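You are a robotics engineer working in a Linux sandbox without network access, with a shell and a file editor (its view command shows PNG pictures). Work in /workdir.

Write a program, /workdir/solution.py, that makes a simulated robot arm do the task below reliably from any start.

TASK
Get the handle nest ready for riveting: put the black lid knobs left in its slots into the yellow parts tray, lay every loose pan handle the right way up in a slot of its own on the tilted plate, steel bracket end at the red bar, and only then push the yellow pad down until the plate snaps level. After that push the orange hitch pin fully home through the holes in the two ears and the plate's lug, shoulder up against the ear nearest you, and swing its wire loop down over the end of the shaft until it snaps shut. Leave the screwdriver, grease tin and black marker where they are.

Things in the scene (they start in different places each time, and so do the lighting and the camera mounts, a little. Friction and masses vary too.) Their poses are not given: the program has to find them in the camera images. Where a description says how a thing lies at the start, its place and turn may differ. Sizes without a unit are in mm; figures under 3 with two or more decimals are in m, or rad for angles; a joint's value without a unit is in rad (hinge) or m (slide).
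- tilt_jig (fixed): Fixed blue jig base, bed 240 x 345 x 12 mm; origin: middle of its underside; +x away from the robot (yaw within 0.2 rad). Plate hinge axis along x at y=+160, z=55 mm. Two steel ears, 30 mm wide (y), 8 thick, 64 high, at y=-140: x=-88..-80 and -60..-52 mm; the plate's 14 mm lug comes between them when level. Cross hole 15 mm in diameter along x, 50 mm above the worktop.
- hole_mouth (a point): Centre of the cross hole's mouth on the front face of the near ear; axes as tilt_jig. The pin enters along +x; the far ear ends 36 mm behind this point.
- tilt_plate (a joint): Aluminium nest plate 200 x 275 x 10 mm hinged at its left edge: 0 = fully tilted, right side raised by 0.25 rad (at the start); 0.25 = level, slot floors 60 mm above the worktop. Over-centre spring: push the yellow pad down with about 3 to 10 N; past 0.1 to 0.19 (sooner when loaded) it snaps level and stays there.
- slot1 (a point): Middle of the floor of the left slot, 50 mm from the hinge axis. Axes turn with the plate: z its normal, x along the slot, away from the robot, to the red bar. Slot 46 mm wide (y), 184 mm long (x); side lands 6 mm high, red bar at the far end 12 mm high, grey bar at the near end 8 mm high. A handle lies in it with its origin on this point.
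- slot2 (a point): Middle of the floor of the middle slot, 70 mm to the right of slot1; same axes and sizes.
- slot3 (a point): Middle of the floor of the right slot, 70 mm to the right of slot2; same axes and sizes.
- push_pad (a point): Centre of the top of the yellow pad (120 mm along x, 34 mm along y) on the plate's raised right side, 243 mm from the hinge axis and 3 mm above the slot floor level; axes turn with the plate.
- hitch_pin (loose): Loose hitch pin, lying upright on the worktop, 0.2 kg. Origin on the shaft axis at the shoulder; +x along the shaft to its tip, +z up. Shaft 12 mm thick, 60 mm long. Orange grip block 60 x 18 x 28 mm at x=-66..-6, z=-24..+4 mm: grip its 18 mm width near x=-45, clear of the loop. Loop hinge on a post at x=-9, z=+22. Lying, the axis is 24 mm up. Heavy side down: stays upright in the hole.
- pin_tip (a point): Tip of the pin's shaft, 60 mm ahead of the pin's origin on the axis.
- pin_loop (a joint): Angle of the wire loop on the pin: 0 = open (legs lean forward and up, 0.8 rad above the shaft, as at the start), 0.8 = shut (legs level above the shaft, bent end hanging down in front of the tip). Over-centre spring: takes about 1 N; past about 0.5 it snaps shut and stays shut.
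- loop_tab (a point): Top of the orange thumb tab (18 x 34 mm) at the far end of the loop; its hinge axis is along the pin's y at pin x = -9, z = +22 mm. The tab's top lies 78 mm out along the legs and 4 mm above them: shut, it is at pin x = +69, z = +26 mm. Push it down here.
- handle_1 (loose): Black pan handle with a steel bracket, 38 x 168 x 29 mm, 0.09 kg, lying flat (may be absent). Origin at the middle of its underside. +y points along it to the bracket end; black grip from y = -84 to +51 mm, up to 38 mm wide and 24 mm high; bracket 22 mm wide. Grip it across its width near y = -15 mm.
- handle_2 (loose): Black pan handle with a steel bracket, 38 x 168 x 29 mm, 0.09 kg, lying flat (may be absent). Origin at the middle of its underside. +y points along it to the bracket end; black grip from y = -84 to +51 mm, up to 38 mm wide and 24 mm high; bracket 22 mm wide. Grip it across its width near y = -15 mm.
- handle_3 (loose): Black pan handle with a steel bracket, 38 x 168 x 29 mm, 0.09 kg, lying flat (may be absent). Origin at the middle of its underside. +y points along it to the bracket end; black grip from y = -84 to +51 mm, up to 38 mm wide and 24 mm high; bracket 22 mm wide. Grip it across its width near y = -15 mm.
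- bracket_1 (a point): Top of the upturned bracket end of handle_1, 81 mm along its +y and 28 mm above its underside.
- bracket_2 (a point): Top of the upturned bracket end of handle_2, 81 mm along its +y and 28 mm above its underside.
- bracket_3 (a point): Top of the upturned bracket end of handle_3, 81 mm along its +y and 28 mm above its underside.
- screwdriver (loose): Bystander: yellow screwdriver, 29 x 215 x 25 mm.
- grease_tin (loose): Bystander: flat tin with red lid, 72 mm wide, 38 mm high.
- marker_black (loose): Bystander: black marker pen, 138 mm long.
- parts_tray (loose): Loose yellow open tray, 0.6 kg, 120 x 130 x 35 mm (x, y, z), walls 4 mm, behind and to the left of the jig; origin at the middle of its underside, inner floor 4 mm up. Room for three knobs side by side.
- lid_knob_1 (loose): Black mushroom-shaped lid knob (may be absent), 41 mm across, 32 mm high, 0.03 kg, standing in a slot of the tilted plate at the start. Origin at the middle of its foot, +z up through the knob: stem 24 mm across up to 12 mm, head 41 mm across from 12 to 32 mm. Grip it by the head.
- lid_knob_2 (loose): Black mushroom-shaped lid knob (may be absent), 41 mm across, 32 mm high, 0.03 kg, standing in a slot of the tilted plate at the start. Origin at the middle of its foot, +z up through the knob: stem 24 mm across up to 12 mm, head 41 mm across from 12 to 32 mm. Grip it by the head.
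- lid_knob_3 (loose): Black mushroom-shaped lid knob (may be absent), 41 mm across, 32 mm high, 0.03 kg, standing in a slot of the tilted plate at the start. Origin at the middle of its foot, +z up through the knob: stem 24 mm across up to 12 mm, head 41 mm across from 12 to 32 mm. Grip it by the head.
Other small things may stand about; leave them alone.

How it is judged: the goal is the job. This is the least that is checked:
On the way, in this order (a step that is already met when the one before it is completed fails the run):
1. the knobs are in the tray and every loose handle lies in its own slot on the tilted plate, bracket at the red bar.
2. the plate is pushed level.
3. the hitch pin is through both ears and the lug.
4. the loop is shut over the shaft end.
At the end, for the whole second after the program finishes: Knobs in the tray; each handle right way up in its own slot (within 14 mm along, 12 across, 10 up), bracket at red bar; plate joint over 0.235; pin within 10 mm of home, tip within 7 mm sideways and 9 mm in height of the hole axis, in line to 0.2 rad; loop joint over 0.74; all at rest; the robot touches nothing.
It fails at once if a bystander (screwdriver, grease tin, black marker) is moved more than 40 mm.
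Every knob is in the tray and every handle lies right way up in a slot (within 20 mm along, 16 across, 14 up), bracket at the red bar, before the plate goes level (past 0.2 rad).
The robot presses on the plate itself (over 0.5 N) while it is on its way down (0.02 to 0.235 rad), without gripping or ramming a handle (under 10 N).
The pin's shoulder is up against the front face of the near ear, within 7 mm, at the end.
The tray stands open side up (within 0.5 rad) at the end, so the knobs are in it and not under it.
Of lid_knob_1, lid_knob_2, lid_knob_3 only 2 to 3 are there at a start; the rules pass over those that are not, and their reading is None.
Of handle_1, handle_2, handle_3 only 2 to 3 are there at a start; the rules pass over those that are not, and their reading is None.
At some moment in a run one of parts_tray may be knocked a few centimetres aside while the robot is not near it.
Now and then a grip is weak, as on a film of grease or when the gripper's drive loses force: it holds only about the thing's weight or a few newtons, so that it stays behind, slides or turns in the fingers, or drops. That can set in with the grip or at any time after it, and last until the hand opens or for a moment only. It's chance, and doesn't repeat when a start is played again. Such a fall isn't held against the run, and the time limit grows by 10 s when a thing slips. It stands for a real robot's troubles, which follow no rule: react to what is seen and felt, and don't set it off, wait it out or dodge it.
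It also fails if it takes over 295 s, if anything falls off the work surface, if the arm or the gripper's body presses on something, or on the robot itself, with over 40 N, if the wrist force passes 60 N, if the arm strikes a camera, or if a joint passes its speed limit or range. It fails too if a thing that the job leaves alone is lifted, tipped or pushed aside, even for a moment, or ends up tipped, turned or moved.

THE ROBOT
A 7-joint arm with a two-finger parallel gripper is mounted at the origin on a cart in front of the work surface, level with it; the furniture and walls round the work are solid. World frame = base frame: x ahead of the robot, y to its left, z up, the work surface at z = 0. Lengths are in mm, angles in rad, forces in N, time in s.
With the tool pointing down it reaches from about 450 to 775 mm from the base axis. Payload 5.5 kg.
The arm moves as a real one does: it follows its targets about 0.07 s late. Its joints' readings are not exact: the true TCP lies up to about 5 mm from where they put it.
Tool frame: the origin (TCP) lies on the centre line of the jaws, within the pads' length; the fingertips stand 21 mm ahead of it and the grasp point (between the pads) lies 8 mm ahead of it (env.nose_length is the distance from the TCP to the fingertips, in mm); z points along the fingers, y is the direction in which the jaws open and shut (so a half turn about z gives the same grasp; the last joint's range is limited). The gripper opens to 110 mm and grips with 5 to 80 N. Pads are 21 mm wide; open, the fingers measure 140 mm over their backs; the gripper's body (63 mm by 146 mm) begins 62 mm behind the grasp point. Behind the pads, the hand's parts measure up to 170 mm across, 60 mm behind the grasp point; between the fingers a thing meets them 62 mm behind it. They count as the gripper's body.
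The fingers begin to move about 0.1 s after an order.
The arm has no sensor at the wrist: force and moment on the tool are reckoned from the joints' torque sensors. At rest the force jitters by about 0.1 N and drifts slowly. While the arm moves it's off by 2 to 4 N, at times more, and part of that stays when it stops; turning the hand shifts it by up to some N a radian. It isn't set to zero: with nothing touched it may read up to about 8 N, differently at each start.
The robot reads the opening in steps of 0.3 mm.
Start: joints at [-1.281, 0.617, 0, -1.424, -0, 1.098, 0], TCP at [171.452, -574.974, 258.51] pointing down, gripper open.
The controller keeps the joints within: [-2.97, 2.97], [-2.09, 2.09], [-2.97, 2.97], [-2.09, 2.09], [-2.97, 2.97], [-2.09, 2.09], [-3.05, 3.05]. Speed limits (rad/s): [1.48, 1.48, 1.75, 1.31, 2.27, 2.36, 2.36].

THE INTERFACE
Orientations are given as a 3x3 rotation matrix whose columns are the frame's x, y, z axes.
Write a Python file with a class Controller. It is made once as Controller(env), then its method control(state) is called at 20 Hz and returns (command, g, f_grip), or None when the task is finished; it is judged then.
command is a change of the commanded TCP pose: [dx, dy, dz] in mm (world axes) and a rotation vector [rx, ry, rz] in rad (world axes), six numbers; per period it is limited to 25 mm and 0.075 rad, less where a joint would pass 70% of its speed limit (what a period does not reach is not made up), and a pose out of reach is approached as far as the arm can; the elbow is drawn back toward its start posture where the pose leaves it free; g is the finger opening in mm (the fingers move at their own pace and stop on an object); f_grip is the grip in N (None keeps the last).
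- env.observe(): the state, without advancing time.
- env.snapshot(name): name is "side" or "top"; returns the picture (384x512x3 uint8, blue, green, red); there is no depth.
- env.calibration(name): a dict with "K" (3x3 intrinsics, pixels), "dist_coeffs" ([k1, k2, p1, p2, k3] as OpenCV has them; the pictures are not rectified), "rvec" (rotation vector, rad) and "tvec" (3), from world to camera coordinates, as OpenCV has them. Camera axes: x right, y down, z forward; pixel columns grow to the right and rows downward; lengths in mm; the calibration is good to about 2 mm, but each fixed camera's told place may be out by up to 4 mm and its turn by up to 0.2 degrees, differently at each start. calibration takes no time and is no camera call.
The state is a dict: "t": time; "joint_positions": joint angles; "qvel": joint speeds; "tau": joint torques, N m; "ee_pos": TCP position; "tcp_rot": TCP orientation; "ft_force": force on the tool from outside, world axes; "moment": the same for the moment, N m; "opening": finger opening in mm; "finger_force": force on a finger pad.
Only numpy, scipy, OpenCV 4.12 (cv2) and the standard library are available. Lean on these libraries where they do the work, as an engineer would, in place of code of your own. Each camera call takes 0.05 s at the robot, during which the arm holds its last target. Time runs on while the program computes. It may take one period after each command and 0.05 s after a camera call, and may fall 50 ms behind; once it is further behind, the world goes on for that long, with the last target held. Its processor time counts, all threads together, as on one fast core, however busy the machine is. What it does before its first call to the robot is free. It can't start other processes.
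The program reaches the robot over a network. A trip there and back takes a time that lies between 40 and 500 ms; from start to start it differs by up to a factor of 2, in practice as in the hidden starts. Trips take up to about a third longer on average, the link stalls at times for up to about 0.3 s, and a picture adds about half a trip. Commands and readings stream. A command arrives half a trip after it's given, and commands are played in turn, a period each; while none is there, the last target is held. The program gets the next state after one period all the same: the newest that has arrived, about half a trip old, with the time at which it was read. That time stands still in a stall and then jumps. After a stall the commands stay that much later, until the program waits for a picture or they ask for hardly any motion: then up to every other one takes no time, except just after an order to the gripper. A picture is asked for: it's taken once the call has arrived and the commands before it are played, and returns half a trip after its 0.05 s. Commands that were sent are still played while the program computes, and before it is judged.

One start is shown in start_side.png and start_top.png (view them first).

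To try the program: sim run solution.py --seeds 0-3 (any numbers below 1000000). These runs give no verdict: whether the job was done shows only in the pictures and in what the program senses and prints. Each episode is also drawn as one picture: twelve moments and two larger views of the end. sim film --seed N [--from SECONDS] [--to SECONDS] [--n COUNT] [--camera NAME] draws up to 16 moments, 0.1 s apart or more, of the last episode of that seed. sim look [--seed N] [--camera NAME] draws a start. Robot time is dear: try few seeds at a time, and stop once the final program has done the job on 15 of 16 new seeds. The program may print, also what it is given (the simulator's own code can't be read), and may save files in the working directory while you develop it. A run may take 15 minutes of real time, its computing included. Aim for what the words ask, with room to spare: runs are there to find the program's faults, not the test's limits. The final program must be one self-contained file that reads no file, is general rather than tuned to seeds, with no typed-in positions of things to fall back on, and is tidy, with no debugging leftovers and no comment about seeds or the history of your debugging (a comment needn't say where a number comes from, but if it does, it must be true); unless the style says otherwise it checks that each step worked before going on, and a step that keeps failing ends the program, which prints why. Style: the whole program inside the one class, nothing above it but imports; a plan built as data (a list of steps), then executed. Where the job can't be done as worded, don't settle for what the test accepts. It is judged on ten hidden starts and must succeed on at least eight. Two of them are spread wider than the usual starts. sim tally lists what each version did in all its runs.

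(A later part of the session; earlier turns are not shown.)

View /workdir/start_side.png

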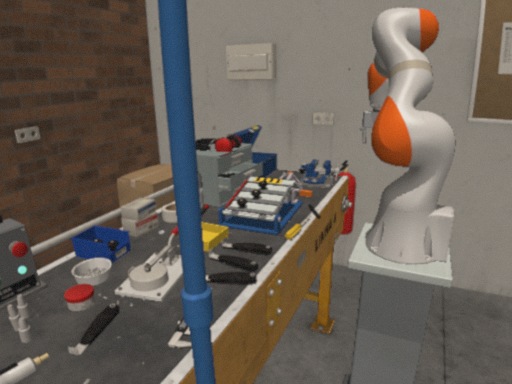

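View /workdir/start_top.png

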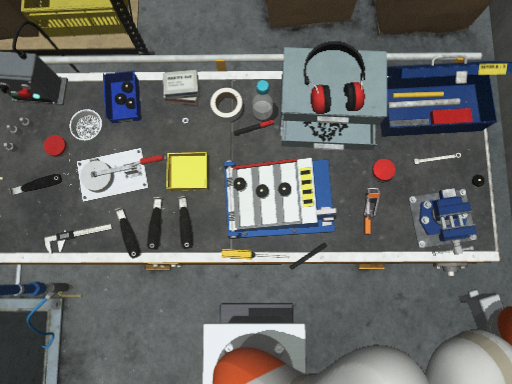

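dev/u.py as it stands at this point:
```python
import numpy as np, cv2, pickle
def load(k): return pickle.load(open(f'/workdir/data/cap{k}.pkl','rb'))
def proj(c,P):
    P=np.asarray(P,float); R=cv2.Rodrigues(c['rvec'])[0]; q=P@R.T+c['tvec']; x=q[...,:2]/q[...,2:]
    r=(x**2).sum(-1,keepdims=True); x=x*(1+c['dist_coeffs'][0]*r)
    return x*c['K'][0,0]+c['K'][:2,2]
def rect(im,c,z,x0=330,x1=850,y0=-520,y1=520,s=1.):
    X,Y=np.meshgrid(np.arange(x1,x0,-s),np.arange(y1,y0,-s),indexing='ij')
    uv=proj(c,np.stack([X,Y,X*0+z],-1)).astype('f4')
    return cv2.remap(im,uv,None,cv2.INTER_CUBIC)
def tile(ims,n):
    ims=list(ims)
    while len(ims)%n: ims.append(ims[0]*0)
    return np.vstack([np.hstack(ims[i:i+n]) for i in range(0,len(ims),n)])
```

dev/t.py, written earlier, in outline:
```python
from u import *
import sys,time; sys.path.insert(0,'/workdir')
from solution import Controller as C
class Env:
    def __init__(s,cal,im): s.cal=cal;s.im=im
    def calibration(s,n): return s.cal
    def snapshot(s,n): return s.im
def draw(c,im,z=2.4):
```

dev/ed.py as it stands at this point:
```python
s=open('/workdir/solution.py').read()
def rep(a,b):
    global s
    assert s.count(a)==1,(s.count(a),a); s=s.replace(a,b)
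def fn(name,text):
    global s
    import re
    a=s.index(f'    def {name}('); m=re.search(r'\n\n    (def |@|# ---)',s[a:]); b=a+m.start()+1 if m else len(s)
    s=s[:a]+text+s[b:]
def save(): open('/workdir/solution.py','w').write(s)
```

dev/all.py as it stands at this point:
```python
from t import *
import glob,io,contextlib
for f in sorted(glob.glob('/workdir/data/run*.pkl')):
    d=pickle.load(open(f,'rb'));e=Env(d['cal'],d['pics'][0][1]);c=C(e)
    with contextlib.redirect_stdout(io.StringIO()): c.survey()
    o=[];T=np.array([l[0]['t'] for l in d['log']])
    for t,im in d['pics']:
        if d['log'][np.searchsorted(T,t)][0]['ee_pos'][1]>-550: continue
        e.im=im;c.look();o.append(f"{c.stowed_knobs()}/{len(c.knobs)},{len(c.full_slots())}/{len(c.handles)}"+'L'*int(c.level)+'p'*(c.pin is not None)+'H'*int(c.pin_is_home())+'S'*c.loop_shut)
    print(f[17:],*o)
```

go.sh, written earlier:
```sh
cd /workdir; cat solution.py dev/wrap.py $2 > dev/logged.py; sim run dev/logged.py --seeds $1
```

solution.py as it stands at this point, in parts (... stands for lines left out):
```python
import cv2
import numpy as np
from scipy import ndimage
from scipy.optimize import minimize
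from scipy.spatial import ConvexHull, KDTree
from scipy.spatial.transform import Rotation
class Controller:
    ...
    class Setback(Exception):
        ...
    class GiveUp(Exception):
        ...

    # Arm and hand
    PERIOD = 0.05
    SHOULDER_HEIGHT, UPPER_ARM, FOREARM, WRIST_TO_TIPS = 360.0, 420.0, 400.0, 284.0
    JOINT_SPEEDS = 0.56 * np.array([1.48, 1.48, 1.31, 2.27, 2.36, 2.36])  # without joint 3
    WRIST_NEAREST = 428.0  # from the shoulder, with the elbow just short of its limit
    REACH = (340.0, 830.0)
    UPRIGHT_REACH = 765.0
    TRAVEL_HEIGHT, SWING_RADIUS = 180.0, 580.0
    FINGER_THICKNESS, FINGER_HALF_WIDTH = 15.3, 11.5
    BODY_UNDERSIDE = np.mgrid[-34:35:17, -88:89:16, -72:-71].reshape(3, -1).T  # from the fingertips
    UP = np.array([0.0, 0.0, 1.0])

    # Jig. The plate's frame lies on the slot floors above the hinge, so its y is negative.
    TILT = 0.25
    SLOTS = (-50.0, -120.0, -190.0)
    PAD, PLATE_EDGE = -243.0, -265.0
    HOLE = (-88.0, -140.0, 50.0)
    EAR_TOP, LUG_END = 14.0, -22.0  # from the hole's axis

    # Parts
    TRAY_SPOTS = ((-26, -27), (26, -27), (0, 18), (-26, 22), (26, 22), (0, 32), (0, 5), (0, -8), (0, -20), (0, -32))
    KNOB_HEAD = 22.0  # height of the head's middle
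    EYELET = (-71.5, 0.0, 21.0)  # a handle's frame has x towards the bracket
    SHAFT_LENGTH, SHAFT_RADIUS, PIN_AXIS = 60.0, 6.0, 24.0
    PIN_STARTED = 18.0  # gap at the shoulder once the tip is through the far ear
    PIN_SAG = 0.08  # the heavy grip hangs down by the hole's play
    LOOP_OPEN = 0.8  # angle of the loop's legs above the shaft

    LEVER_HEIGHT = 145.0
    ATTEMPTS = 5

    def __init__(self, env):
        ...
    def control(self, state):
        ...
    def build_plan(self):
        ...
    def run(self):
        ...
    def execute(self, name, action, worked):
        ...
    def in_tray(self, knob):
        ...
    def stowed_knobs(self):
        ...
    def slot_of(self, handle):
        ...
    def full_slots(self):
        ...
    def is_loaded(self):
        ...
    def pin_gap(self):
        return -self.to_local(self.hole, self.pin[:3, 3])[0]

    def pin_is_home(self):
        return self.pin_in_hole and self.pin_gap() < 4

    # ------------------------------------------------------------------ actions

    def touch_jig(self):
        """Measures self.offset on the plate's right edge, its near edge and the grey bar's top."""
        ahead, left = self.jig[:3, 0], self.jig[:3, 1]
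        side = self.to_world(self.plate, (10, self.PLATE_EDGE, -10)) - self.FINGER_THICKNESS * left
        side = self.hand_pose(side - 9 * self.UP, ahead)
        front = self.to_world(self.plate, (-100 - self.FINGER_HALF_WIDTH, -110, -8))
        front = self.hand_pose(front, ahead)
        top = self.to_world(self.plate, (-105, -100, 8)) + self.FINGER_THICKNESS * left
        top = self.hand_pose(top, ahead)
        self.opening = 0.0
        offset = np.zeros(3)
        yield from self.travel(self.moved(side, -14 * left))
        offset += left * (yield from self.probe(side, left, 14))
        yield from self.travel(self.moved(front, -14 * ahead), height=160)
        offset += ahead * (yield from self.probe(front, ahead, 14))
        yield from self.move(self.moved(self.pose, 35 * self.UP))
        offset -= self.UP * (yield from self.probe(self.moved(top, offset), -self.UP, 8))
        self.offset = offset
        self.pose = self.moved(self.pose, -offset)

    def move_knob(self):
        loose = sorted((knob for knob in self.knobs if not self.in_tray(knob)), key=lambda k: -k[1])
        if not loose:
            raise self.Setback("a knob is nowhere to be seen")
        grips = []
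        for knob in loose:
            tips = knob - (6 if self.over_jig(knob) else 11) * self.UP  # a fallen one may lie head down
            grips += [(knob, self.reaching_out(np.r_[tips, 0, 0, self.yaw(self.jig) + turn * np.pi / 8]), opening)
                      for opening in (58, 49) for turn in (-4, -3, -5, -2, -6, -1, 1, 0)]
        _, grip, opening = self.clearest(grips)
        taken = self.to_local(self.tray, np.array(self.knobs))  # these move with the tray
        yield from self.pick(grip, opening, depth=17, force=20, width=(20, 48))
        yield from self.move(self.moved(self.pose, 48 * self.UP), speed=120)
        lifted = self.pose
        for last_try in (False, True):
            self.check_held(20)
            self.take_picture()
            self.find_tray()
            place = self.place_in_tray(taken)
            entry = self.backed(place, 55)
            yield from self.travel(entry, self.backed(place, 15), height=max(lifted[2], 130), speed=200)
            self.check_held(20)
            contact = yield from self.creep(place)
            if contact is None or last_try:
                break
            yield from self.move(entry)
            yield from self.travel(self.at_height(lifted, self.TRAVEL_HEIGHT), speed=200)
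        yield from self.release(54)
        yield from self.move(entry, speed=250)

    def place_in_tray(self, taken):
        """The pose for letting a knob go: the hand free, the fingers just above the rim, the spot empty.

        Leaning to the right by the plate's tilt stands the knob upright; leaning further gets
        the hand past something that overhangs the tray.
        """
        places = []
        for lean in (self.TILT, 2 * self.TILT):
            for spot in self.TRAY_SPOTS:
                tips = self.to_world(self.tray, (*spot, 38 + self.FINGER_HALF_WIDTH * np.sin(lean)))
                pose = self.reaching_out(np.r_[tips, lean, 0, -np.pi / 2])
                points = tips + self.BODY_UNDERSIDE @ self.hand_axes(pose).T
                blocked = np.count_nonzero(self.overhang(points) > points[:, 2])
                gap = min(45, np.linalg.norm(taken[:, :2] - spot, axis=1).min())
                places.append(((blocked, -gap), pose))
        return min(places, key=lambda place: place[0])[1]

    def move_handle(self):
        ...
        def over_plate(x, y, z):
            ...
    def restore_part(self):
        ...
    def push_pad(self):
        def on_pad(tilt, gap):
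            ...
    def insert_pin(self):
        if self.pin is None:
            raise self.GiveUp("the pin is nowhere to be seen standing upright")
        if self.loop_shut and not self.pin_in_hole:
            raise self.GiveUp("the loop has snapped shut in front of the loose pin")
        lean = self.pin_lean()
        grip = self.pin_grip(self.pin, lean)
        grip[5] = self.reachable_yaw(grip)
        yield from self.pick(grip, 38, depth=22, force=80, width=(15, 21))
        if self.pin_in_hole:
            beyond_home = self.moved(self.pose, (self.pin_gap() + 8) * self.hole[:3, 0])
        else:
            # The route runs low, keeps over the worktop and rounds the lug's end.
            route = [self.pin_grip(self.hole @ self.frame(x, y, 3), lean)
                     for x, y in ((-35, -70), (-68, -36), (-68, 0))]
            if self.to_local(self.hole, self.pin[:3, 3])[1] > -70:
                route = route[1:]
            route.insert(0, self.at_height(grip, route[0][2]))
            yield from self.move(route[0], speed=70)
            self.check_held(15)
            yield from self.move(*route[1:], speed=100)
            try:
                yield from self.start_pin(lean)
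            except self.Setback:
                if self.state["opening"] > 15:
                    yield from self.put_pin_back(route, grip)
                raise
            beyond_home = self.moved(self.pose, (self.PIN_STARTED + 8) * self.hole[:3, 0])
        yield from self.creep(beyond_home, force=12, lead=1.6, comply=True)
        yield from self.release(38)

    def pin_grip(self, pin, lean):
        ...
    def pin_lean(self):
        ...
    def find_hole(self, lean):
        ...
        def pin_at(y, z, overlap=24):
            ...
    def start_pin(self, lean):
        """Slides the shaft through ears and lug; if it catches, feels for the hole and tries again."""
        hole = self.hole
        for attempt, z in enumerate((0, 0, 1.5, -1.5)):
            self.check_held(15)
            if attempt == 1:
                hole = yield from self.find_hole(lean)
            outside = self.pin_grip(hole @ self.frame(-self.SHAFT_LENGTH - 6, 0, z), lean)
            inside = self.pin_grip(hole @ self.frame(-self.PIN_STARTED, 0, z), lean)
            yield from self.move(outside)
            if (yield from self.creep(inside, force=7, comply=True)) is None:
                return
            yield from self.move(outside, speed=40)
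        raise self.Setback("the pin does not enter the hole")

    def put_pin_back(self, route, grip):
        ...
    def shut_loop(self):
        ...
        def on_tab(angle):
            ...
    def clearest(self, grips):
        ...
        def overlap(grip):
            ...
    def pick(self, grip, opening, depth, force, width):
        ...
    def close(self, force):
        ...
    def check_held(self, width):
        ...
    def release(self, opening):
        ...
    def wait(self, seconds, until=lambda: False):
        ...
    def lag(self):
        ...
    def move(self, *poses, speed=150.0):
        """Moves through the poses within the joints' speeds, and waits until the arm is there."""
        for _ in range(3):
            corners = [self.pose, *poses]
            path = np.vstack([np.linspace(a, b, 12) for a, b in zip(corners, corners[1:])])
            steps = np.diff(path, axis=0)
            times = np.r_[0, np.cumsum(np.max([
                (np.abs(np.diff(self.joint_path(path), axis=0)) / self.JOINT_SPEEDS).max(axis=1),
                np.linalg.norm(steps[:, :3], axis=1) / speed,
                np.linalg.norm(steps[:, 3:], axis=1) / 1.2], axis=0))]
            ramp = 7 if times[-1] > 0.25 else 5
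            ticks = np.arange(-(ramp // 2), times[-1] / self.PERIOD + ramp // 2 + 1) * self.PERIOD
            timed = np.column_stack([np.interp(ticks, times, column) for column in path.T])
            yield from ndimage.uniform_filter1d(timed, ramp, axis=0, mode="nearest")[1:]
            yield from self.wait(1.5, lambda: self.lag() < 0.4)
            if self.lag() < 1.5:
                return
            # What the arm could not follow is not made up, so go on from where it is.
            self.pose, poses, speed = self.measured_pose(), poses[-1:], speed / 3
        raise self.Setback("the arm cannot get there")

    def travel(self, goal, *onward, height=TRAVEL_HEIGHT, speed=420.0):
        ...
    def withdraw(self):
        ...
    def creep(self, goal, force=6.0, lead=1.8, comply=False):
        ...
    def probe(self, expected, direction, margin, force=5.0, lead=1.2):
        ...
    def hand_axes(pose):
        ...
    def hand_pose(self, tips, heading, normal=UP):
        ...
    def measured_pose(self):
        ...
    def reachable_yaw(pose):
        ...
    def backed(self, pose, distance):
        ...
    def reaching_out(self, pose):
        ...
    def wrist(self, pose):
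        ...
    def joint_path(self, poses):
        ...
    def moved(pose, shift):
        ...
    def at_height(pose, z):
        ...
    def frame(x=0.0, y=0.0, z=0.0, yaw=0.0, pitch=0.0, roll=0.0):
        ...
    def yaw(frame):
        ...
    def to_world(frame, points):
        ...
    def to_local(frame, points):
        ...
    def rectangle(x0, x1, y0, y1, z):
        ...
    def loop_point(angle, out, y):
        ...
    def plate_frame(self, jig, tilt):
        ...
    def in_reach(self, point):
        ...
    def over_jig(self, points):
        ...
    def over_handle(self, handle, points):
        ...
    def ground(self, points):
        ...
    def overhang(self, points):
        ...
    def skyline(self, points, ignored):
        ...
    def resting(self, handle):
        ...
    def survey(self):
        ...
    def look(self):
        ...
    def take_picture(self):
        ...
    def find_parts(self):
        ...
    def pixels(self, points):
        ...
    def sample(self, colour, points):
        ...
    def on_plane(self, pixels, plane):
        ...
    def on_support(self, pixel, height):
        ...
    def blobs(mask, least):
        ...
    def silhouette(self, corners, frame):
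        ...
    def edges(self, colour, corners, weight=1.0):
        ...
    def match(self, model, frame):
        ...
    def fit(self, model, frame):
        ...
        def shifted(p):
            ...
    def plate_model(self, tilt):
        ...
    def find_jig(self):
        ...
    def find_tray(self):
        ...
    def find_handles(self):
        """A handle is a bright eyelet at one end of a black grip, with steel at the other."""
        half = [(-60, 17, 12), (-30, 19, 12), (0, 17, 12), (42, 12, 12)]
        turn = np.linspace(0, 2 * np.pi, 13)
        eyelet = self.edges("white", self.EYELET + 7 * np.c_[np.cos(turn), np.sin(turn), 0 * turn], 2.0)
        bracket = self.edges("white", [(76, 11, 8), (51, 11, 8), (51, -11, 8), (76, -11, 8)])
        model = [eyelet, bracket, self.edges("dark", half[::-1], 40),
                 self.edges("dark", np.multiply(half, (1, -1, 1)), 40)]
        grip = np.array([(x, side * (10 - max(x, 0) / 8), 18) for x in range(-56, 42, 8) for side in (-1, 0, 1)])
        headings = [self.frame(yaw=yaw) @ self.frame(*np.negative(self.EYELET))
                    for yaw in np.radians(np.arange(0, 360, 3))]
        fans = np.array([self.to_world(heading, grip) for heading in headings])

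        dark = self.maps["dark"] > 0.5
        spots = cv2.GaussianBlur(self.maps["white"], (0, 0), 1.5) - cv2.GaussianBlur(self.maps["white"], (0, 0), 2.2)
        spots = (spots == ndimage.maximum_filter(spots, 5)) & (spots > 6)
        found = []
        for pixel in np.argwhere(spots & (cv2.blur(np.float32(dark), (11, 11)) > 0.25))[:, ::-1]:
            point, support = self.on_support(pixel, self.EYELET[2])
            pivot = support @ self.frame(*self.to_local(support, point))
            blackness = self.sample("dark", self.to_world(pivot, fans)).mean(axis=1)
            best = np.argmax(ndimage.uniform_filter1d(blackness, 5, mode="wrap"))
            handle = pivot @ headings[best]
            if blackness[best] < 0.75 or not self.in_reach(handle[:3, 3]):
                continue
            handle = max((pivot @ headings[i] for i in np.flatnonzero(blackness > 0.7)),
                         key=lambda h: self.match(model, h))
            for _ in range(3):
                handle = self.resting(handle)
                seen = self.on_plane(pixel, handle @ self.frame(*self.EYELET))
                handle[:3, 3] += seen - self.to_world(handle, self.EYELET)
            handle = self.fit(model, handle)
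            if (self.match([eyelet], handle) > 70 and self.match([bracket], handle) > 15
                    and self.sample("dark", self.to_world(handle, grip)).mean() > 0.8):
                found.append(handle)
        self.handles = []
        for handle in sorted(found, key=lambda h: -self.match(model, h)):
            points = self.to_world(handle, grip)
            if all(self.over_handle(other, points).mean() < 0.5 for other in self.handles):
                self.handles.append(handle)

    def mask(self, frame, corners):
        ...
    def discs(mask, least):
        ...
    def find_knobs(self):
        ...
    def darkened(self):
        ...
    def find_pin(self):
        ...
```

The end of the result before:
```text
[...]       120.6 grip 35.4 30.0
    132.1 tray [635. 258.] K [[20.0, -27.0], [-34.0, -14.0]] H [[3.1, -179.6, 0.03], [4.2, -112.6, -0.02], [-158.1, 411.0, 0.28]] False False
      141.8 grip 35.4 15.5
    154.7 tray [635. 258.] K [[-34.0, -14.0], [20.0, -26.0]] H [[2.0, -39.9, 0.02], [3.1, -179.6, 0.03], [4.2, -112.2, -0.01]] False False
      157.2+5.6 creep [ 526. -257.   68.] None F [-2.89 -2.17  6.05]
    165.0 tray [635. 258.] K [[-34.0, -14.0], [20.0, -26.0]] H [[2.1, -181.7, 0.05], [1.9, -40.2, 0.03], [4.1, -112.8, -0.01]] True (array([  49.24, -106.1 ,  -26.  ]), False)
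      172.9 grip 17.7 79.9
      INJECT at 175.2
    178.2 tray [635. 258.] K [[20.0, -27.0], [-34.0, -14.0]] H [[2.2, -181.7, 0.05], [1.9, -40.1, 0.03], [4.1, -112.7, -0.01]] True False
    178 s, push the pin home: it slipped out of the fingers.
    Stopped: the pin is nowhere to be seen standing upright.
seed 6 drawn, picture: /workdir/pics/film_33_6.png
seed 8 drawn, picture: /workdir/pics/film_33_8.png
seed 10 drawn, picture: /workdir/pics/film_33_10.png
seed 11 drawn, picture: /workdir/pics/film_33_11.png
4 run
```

```bash
cd /workdir/dev; mkdir -p ../data/keep; cp ../data/run{32203,24310,40468}.pkl ../data/keep; python3 -c "
from u import *
o=[]
for i,x in ((32203,150),(24310,160),(40468,300)):
  d=pickle.load(open(f'../data/run{i}.pkl','rb'))
  o.append(cv2.resize(d['pics'][-1][1][155:275,x:x+90],None,fx=7,fy=7,interpolation=cv2.INTER_CUBIC))
cv2.imwrite('/tmp/b.png',((tile(o,3)/255)**.7*255).astype('u1'))"; sim film --seed 11 --from 174.8 --to 177 --n 4 --camera side; sim film --seed 10 --from 83 --to 84 --n 1 --camera side
```

View /tmp/b.png

View /workdir/pics/film_33_10.png

```text
picture: /workdir/dev/pics/part_0_11.png
picture: /workdir/dev/pics/part_1_10.png
```

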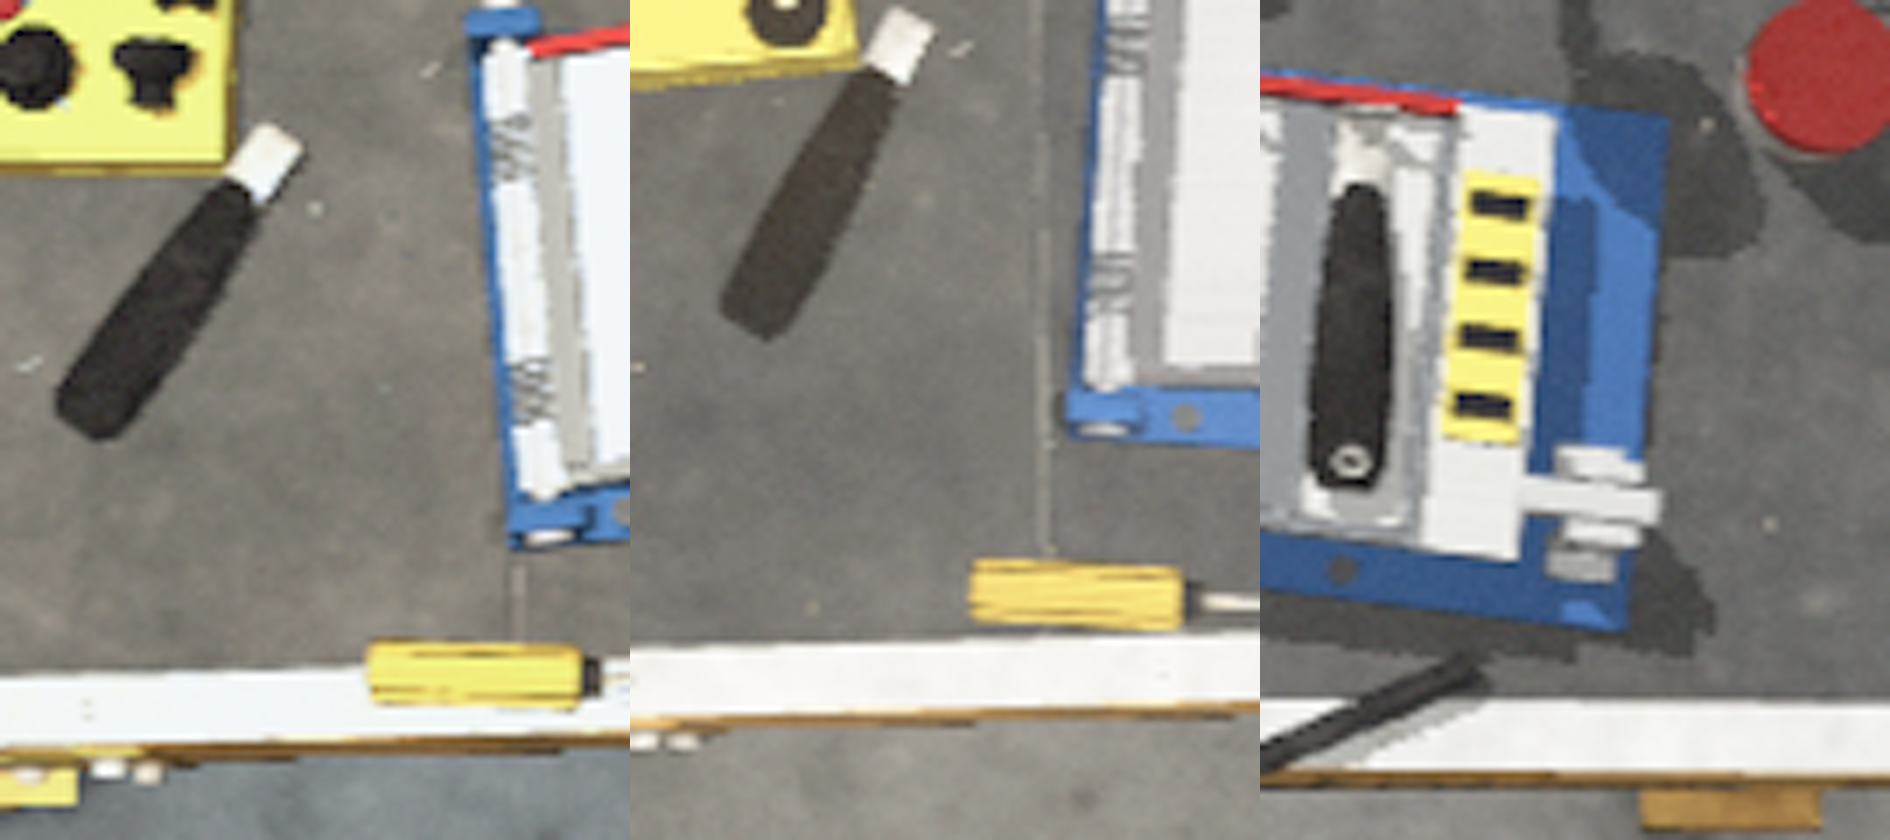

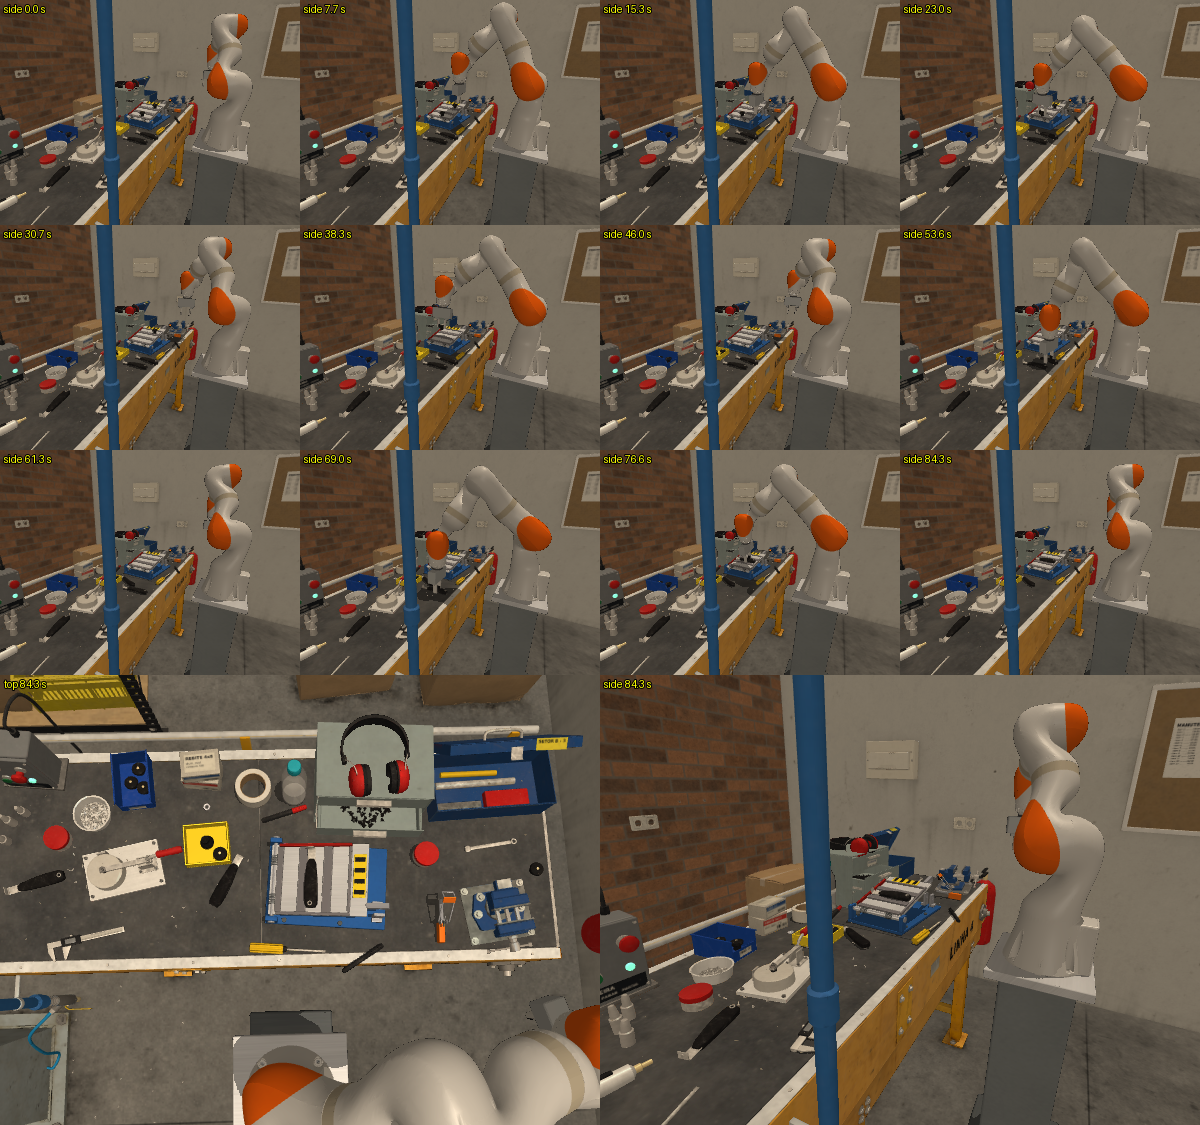

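View /workdir/pics/film_33_11.png

```bash
cd /workdir/dev; cat > w.py <<'E'
from t import *
import glob
for f in sorted(glob.glob('/workdir/data/run*.pkl')) if len(sys.argv)<2 else [f'/workdir/data/run{i}.pkl' for i in sys.argv[1:]]:
    L=pickle.load(open(f,'rb'))['log'];run=[];n=0
    for st,p,o in L+[(None,0,1)]:
        if o==0 and st['opening']>10 and (run or st['finger_force']>.3): run.append(st)
        elif run:
            F=np.array([s['finger_force'] for s in run]);n+=1
            if len(F)>6 and (F[5:].min()<.7*F.max() or F.max()<12 or o==0): print(f[17:],round(run[0]['t'],1),round(run[-1]['t'],1),round(run[3]['opening']),F[::5].round().astype(int).tolist())
            run=[]
E
python3 w.py
```

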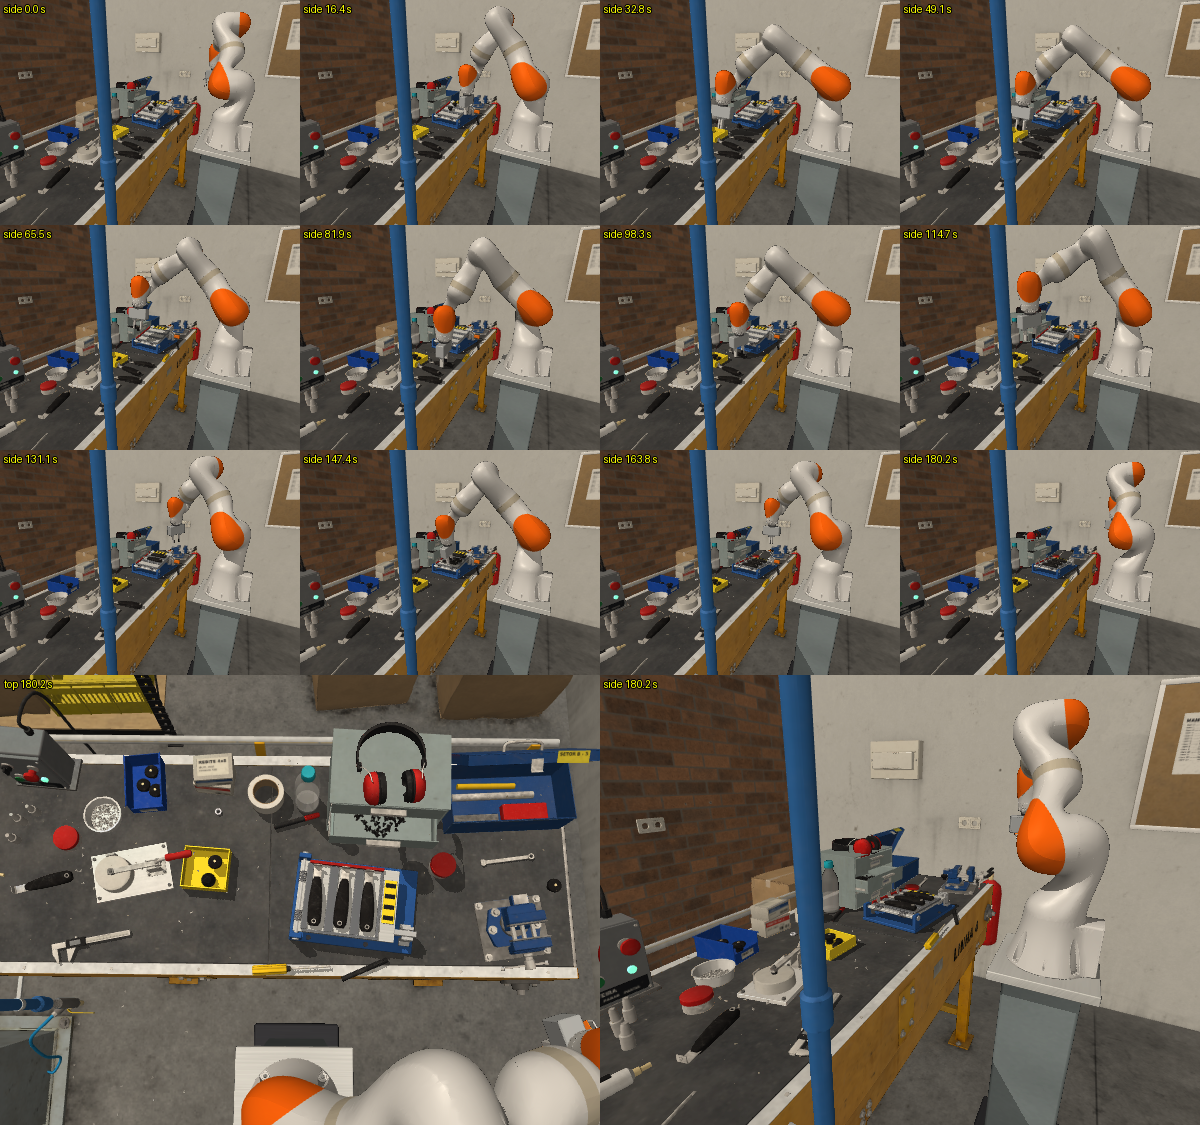

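```text
16445.pkl 28.3 31.4 37 [20, 20, 20, 20, 20, 20, 20, 20, 20, 20, 0, 0]
16445.pkl 104.6 108.4 35 [30, 30, 30, 30, 30, 30, 30, 30, 30, 30, 30, 30, 30, 30, 0, 0]
16445.pkl 193.2 210.8 18 [80, 80, 80, 80, 80, 80, 80, 80, 80, 80, 80, 80, 80, 80, 80, 80, 80, 80, 0, 0, 76, 76, 76, 76, 76, 76, 76, 76, 76, 76, 76, 76, 76, 76, 76, 76, 76, 76, 76, 76, 76, 76, 76, 76, 76, 76, 76, 76, 76, 76, 76, 76, 76, 76, 76, 76, 76, 76, 76, 76, 76, 76, 76, 76, 76, 76, 76, 76, 76, 76, 76]
17006.pkl 28.8 29.3 37 [20, 1, 1]
17006.pkl 30.3 32.7 37 [20, 20, 20, 20, 20, 20, 20, 20, 0]
17006.pkl 106.4 110.3 35 [30, 30, 30, 30, 30, 30, 30, 30, 30, 30, 30, 30, 30, 30, 0, 0, 0]
17006.pkl 124.3 133.4 35 [30, 30, 30, 30, 10, 30, 30, 30, 30, 30, 30, 30, 30, 30, 30, 30, 30, 30, 30, 30, 30, 30, 30, 30, 30, 30, 30, 30, 30, 30, 30, 30, 30, 30, 30, 30, 30]
17006.pkl 156.0 158.8 18 [80, 80, 80, 80, 80, 80, 80, 80, 80, 80, 0, 0]
22277.pkl 26.5 33.0 38 [20, 2, 2, 20, 20, 20, 20, 20, 20, 20, 20, 20, 20, 20, 20, 20, 20, 20, 20, 20, 20, 20, 20, 20, 20]
24310.pkl 22.7 25.9 37 [20, 18, 18, 18, 18, 18, 18, 18, 18, 18, 0, 0]
24310.pkl 54.1 58.0 35 [30, 30, 30, 30, 30, 30, 30, 30, 30, 30, 30, 30, 30, 30, 0, 0]
29474.pkl 25.4 28.1 38 [20, 20, 20, 20, 20, 20, 20, 20, 0, 0]
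29474.pkl 42.5 43.0 36 [21, 1, 1]
29474.pkl 81.6 84.6 35 [30, 30, 30, 30, 30, 30, 30, 30, 30, 30, 30, 0, 0]
29474.pkl 146.5 176.4 18 [80, 80, 80, 80, 80, 80, 80, 80, 80, 80, 80, 80, 80, 80, 80, 80, 1, 0, 60, 12, 12, 12, 12, 12, 12, 12, 12, 12, 12, 12, 12, 12, 12, 12, 12, 12, 80, 80, 80, 80, 80, 80, 80, 80, 80, 80, 80, 80, 80, 80, 80, 80, 80, 80, 80, 80, 80, 80, 80, 80, 80, 80, 80, 80, 80, 80, 80, 80, 80, 80, 80, 80, 80, 80, 80, 80, 80, 80, 80, 80, 80, 80, 80, 80, 80, 80, 80, 80, 80, 80, 80, 80, 80, 80, 80, 80, 80, 80, 80, 80, 80, 80, 80, 80, 80, 80, 80, 80, 80, 80, 80, 80, 80, 80, 80, 80, 80, 80, 80, 80]
29976.pkl 83.0 91.5 35 [30, 30, 30, 30, 30, 30, 30, 30, 30, 30, 30, 30, 30, 30, 30, 30, 30, 30, 30, 30, 30, 30, 30, 30, 30, 30, 30, 30, 30, 30, 30, 30, 30, 30]
29976.pkl 135.2 152.3 18 [80, 80, 80, 80, 80, 80, 80, 80, 80, 80, 80, 80, 80, 80, 80, 80, 80, 80, 80, 80, 80, 80, 80, 80, 80, 80, 80, 80, 80, 80, 80, 80, 80, 80, 80, 80, 80, 80, 80, 80, 80, 80, 80, 80, 80, 80, 80, 80, 80, 80, 80, 80, 80, 80, 80, 80, 80, 80, 80, 80, 80, 80, 80, 80, 80, 80, 80, 80, 80]
32203.pkl 28.3 31.3 37 [20, 20, 20, 20, 20, 20, 20, 20, 20, 0, 0]
32203.pkl 83.1 99.8 38 [20, 20, 20, 20, 20, 20, 20, 20, 20, 20, 20, 20, 20, 20, 20, 20, 20, 20, 20, 20, 20, 20, 20, 20, 20, 20, 20, 20, 24, 22, 20, 20, 20, 20, 20, 20, 20, 20, 20, 20, 20, 20, 20, 20, 20, 20, 20, 20, 20, 20, 20, 20, 20, 20, 20, 20, 20, 20, 20, 20, 20, 20, 20, 20, 23]
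32203.pkl 112.6 116.4 35 [30, 30, 30, 30, 30, 30, 30, 30, 30, 30, 30, 30, 30, 30, 0, 0]
40468.pkl 28.0 30.5 38 [20, 20, 20, 20, 20, 20, 20, 20, 0]
40468.pkl 83.1 87.3 35 [31, 30, 30, 30, 30, 30, 30, 30, 30, 30, 30, 30, 30, 30, 30, 1, 0, 0]
40468.pkl 98.8 99.3 35 [0, 7, 6]
40468.pkl 141.3 150.8 35 [30, 16, 16, 16, 30, 30, 30, 30, 30, 30, 30, 30, 30, 30, 30, 30, 30, 30, 30, 30, 30, 30, 30, 30, 30, 30, 30, 30, 30, 30, 30, 30, 30, 30, 30, 30, 30, 30]
40468.pkl 172.4 175.9 18 [80, 80, 80, 80, 80, 80, 80, 80, 80, 80, 80, 80, 80, 0, 0]
```

```bash
cd /workdir/dev; python3 - <<'E'
from ed import *
fn('touch_jig','''    def touch_jig(self):
        """Measures self.offset on the plate's right edge, the lug's far face and the grey bar's top."""
        ahead, left = self.jig[:3, 0], self.jig[:3, 1]
        edge = self.to_world(self.plate, (-10, self.PLATE_EDGE, -10)) - self.FINGER_THICKNESS * left
        edge = self.hand_pose(edge - 9 * self.UP, ahead)
        lug = self.hand_pose(self.to_world(self.plate, (-63 + self.FINGER_HALF_WIDTH, -300, -20)), ahead)
        bar = self.to_world(self.plate, (-105, -100, 8)) + self.FINGER_THICKNESS * left
        bar = self.leaning_to_reach(self.hand_pose(bar, ahead), self.FINGER_HALF_WIDTH)
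        self.opening = 0.0
        offset = np.zeros(3)
        yield from self.travel(self.moved(edge, -15 * left))
        offset += left * (yield from self.probe(edge, left, 15))
        yield from self.move(self.moved(self.pose, -10 * left))
        offset -= ahead * (yield from self.probe(self.moved(lug, offset), -ahead, 15))
        yield from self.travel(self.moved(bar, offset + 8 * self.UP), height=170)
        offset -= self.UP * (yield from self.probe(self.moved(bar, offset), -self.UP, 8))
        self.offset = offset
        self.pose = self.moved(self.pose, -offset)
''')
fn('reaching_out','''    def leaning_to_reach(self, pose, half_span=40.0):
        """Points the fingers out or in as far as the distance needs, raised by what their edge dips."""
        radius = np.hypot(pose[0], pose[1])
        lean = (radius - np.clip(radius, *self.UPRIGHT_REACH)) / self.WRIST_TO_TIPS
        return pose + (0, 0, half_span * abs(lean), lean * pose[1] / radius, -lean * pose[0] / radius, 0)
''')
import ed; ed.s=ed.s.replace('reaching_out','leaning_to_reach')
rep('UPRIGHT_REACH = 765.0','UPRIGHT_REACH = (435.0, 765.0)')
rep('''            grips += [(knob, self.leaning_to_reach(np.r_[tips, 0, 0, self.yaw(self.jig) + turn * np.pi / 8]), opening)
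                      for opening in (58, 49) for turn in (-4, -3, -5, -2, -6, -1, 1, 0)]
''','''            grips += [(knob, self.leaning_to_reach(np.r_[tips, 0, 0, yaw]), opening)
                      for opening in (58, 49) for yaw in yaws]
''')
rep('''        grips = []
''','''        yaws = self.yaw(self.jig) + np.array([-4, -3, -5, -2, -6, -1, 1, 0]) * np.pi / 8
        grips = []
''')
rep('if contact is None or last_try:','if contact is None or contact[2] < place[2] + 5 or last_try:')
rep('((-26, -27), (26, -27), (0, 18), (-26, 22), (26, 22), (0, 32), (0, 5), (0, -8), (0, -20), (0, -32))','''((-26, -27), (26, -27), (0, 18),
                  *((x, y) for y in (-32, -20, -8, 5, 18, 32) for x in (0, -30, 30)))''')
rep('''            route = [self.pin_grip(self.hole @ self.frame(x, y, 3), lean)
                     for x, y in ((-35, -70), (-68, -36), (-68, 0))]''','''            route = [self.pin_grip(self.hole @ self.frame(*point), lean)
                     for point in ((-25, -65, 3), (-67, -36, 3), (-self.PIN_OUTSIDE, 0, 0))]''')
rep('self.frame(-self.SHAFT_LENGTH - 6, 0, z)','self.frame(-self.PIN_OUTSIDE, 0, z)')
rep('''    PIN_STARTED = 18.0  # gap at the shoulder once the tip is through the far ear
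''','''    PIN_OUTSIDE, PIN_STARTED = 66.0, 18.0  # gap at the shoulder: tip before the ears, and through them
''')
rep('''        for _ in range(3):
            corners = [self.pose, *poses]
''','''        if np.allclose(poses, self.pose):
            return
        for _ in range(3):
            corners = [self.pose, *poses]
''')
save()
E
cat > inj2.py <<'E'

Logged=Controller
class Controller(Logged):
    def pin_lean(s): return .3
    def touch_jig(s):
        H=s.frame(yaw=-.85)@s.frame(518,-60,0,-.2)@s.frame(*s.HOLE)
        R=[s.pin_grip(H@s.frame(*p),.3) for p in ((30,-200,3),(-25,-65,3),(-67,-36,3),(-66,0,0))]
        if s.id%2==0 or True:
            yield from s.travel(R[0]); t=s.state['t']; yield from s.move(*R[1:],speed=100)
            print('air',s.state['t']-t,s.lag(),s.state['joint_positions']); yield from s.creep(s.pin_grip(H@s.frame(-50),.3)); print(s.lag(),s.state['joint_positions'])
            yield from s.withdraw()
        yield from super().touch_jig()
    def start_pin(s,lean):
        h=s.hole; s.hole=h@s.frame(0,3.5,-3.5)
        try: yield from super().start_pin(lean)
        finally: s.hole=h
E
python3 all.py >/dev/null && bash go.sh 4 dev/inj2.py
```

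```text
seed 4: ran (186.99 s, 1.63 s of it while the program computed)
  peaks (forces smoothed over 0.04 s; joint_speed as a share of its limit): {'wrist_N': 15.15, 'joint_speed': 0.56}
  printed:
    id 44151
    Found 3 knobs and 2 handles.
    air 2.9833 0.2894332709127785 [-1.26  0.71 -0.04 -2.08 -0.08  0.65 -0.17]
    0.2899656640674233 [-1.25  0.72 -0.04 -2.03 -0.07  0.68 -0.17]
      11.3+3.5 creep [ 540. -223.  107.] [ -1.73 -17.69   0.03] F [ 1.02 -6.21 -0.76]
      probe -2.78
      16.6+4.2 creep [ 480. -256.  115.] [15.49 -1.49  0.06] F [ 8.31 -0.77 -4.16]
      probe -0.56
      22.6+2.4 creep [463. -37.  84.] [ 0.04 -0.02  7.06] F [-2.67 -0.04 11.28]
      probe 0.94
      32.9 grip 37.1 20.0
    43.1 tray [673. 196.] K [[-36.0, -336.0], [-98.0, -267.0], [-31.0, -32.0]] H [[-181.9, 377.7, 0.01], [-130.6, 259.6, 0.11]] False False
      50.4 grip 38.2 20.0
    60.9 tray [673. 196.] K [[-35.0, -336.0], [-31.0, -32.0], [34.0, -42.0]] H [[-181.9, 377.6, 0.01], [-130.6, 259.7, 0.11]] False False
      67.8 grip 38.2 20.0
    79.3 tray [673. 196.] K [[-31.0, -32.0], [34.0, -42.0], [17.0, 12.0]] H [[-182.0, 377.7, 0.01], [-130.7, 259.6, 0.11]] False False
      87.8 grip 35.4 30.0
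    99.0 tray [673. 196.] K [[-30.0, -32.0], [34.0, -42.0], [17.0, 12.0]] H [[1.8, -110.7, 0.03], [-181.9, 377.7, 0.01]] False False
      110.8 grip 35.4 30.0
    122.1 tray [673. 196.] K [[-31.0, -32.0], [17.0, 12.0], [33.0, -42.0]] H [[1.8, -110.6, 0.03], [2.1, -40.8, 0.03]] False False
      124.6+4.5 creep [ 552. -209.   68.] None F [-3.35 -1.54  8.21]
    131.4 tray [673. 196.] K [[-31.0, -32.0], [33.0, -42.0], [17.0, 12.0]] H [[1.9, -41.2, 0.03], [2.4, -111.1, 0.03]] True (array([113.29, -76.51, -26.  ]), False)
      141.0 grip 17.7 79.5
      145.1+2.4 creep [ 393. -247.   29.] [-39.08   3.81  -0.04] F [-8.89 -0.74  3.16]
      148.8+5.2 creep [ 375. -245.   54.] None F [-0.26 -2.8  -2.39]
      153.9+1.2 creep [ 375. -245.   44.] [-0.05  0.03  7.87] F [-0.63  0.41  4.19]
      probe -2.87
      157.7+1.5 creep [ 373. -267.   31.] [-0.94 -8.79 -0.05] F [-1.61 -4.63 -0.06]
      probe -2.84
      169.5+4.3 creep [ 419. -252.   32.] [-5.26  0.6  -0.12] F [-13.72   0.67   2.04]
    176.5 tray [673. 196.] K [[-31.0, -32.0], [17.0, 12.0], [33.0, -42.0]] H [[1.9, -41.2, 0.03], [2.4, -111.1, 0.03]] True (array([-0.29, -0.39, -1.37]), False)
    185.1 tray [673. 196.] K [[-31.0, -32.0], [17.0, 12.0], [34.0, -42.0]] H [[1.9, -41.2, 0.03], [2.4, -111.1, 0.03]] True (array([-0.03,  0.41, -1.36]), True)
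    Done.
seed 4 drawn, picture: /workdir/pics/film_34_4.png
1 run
```

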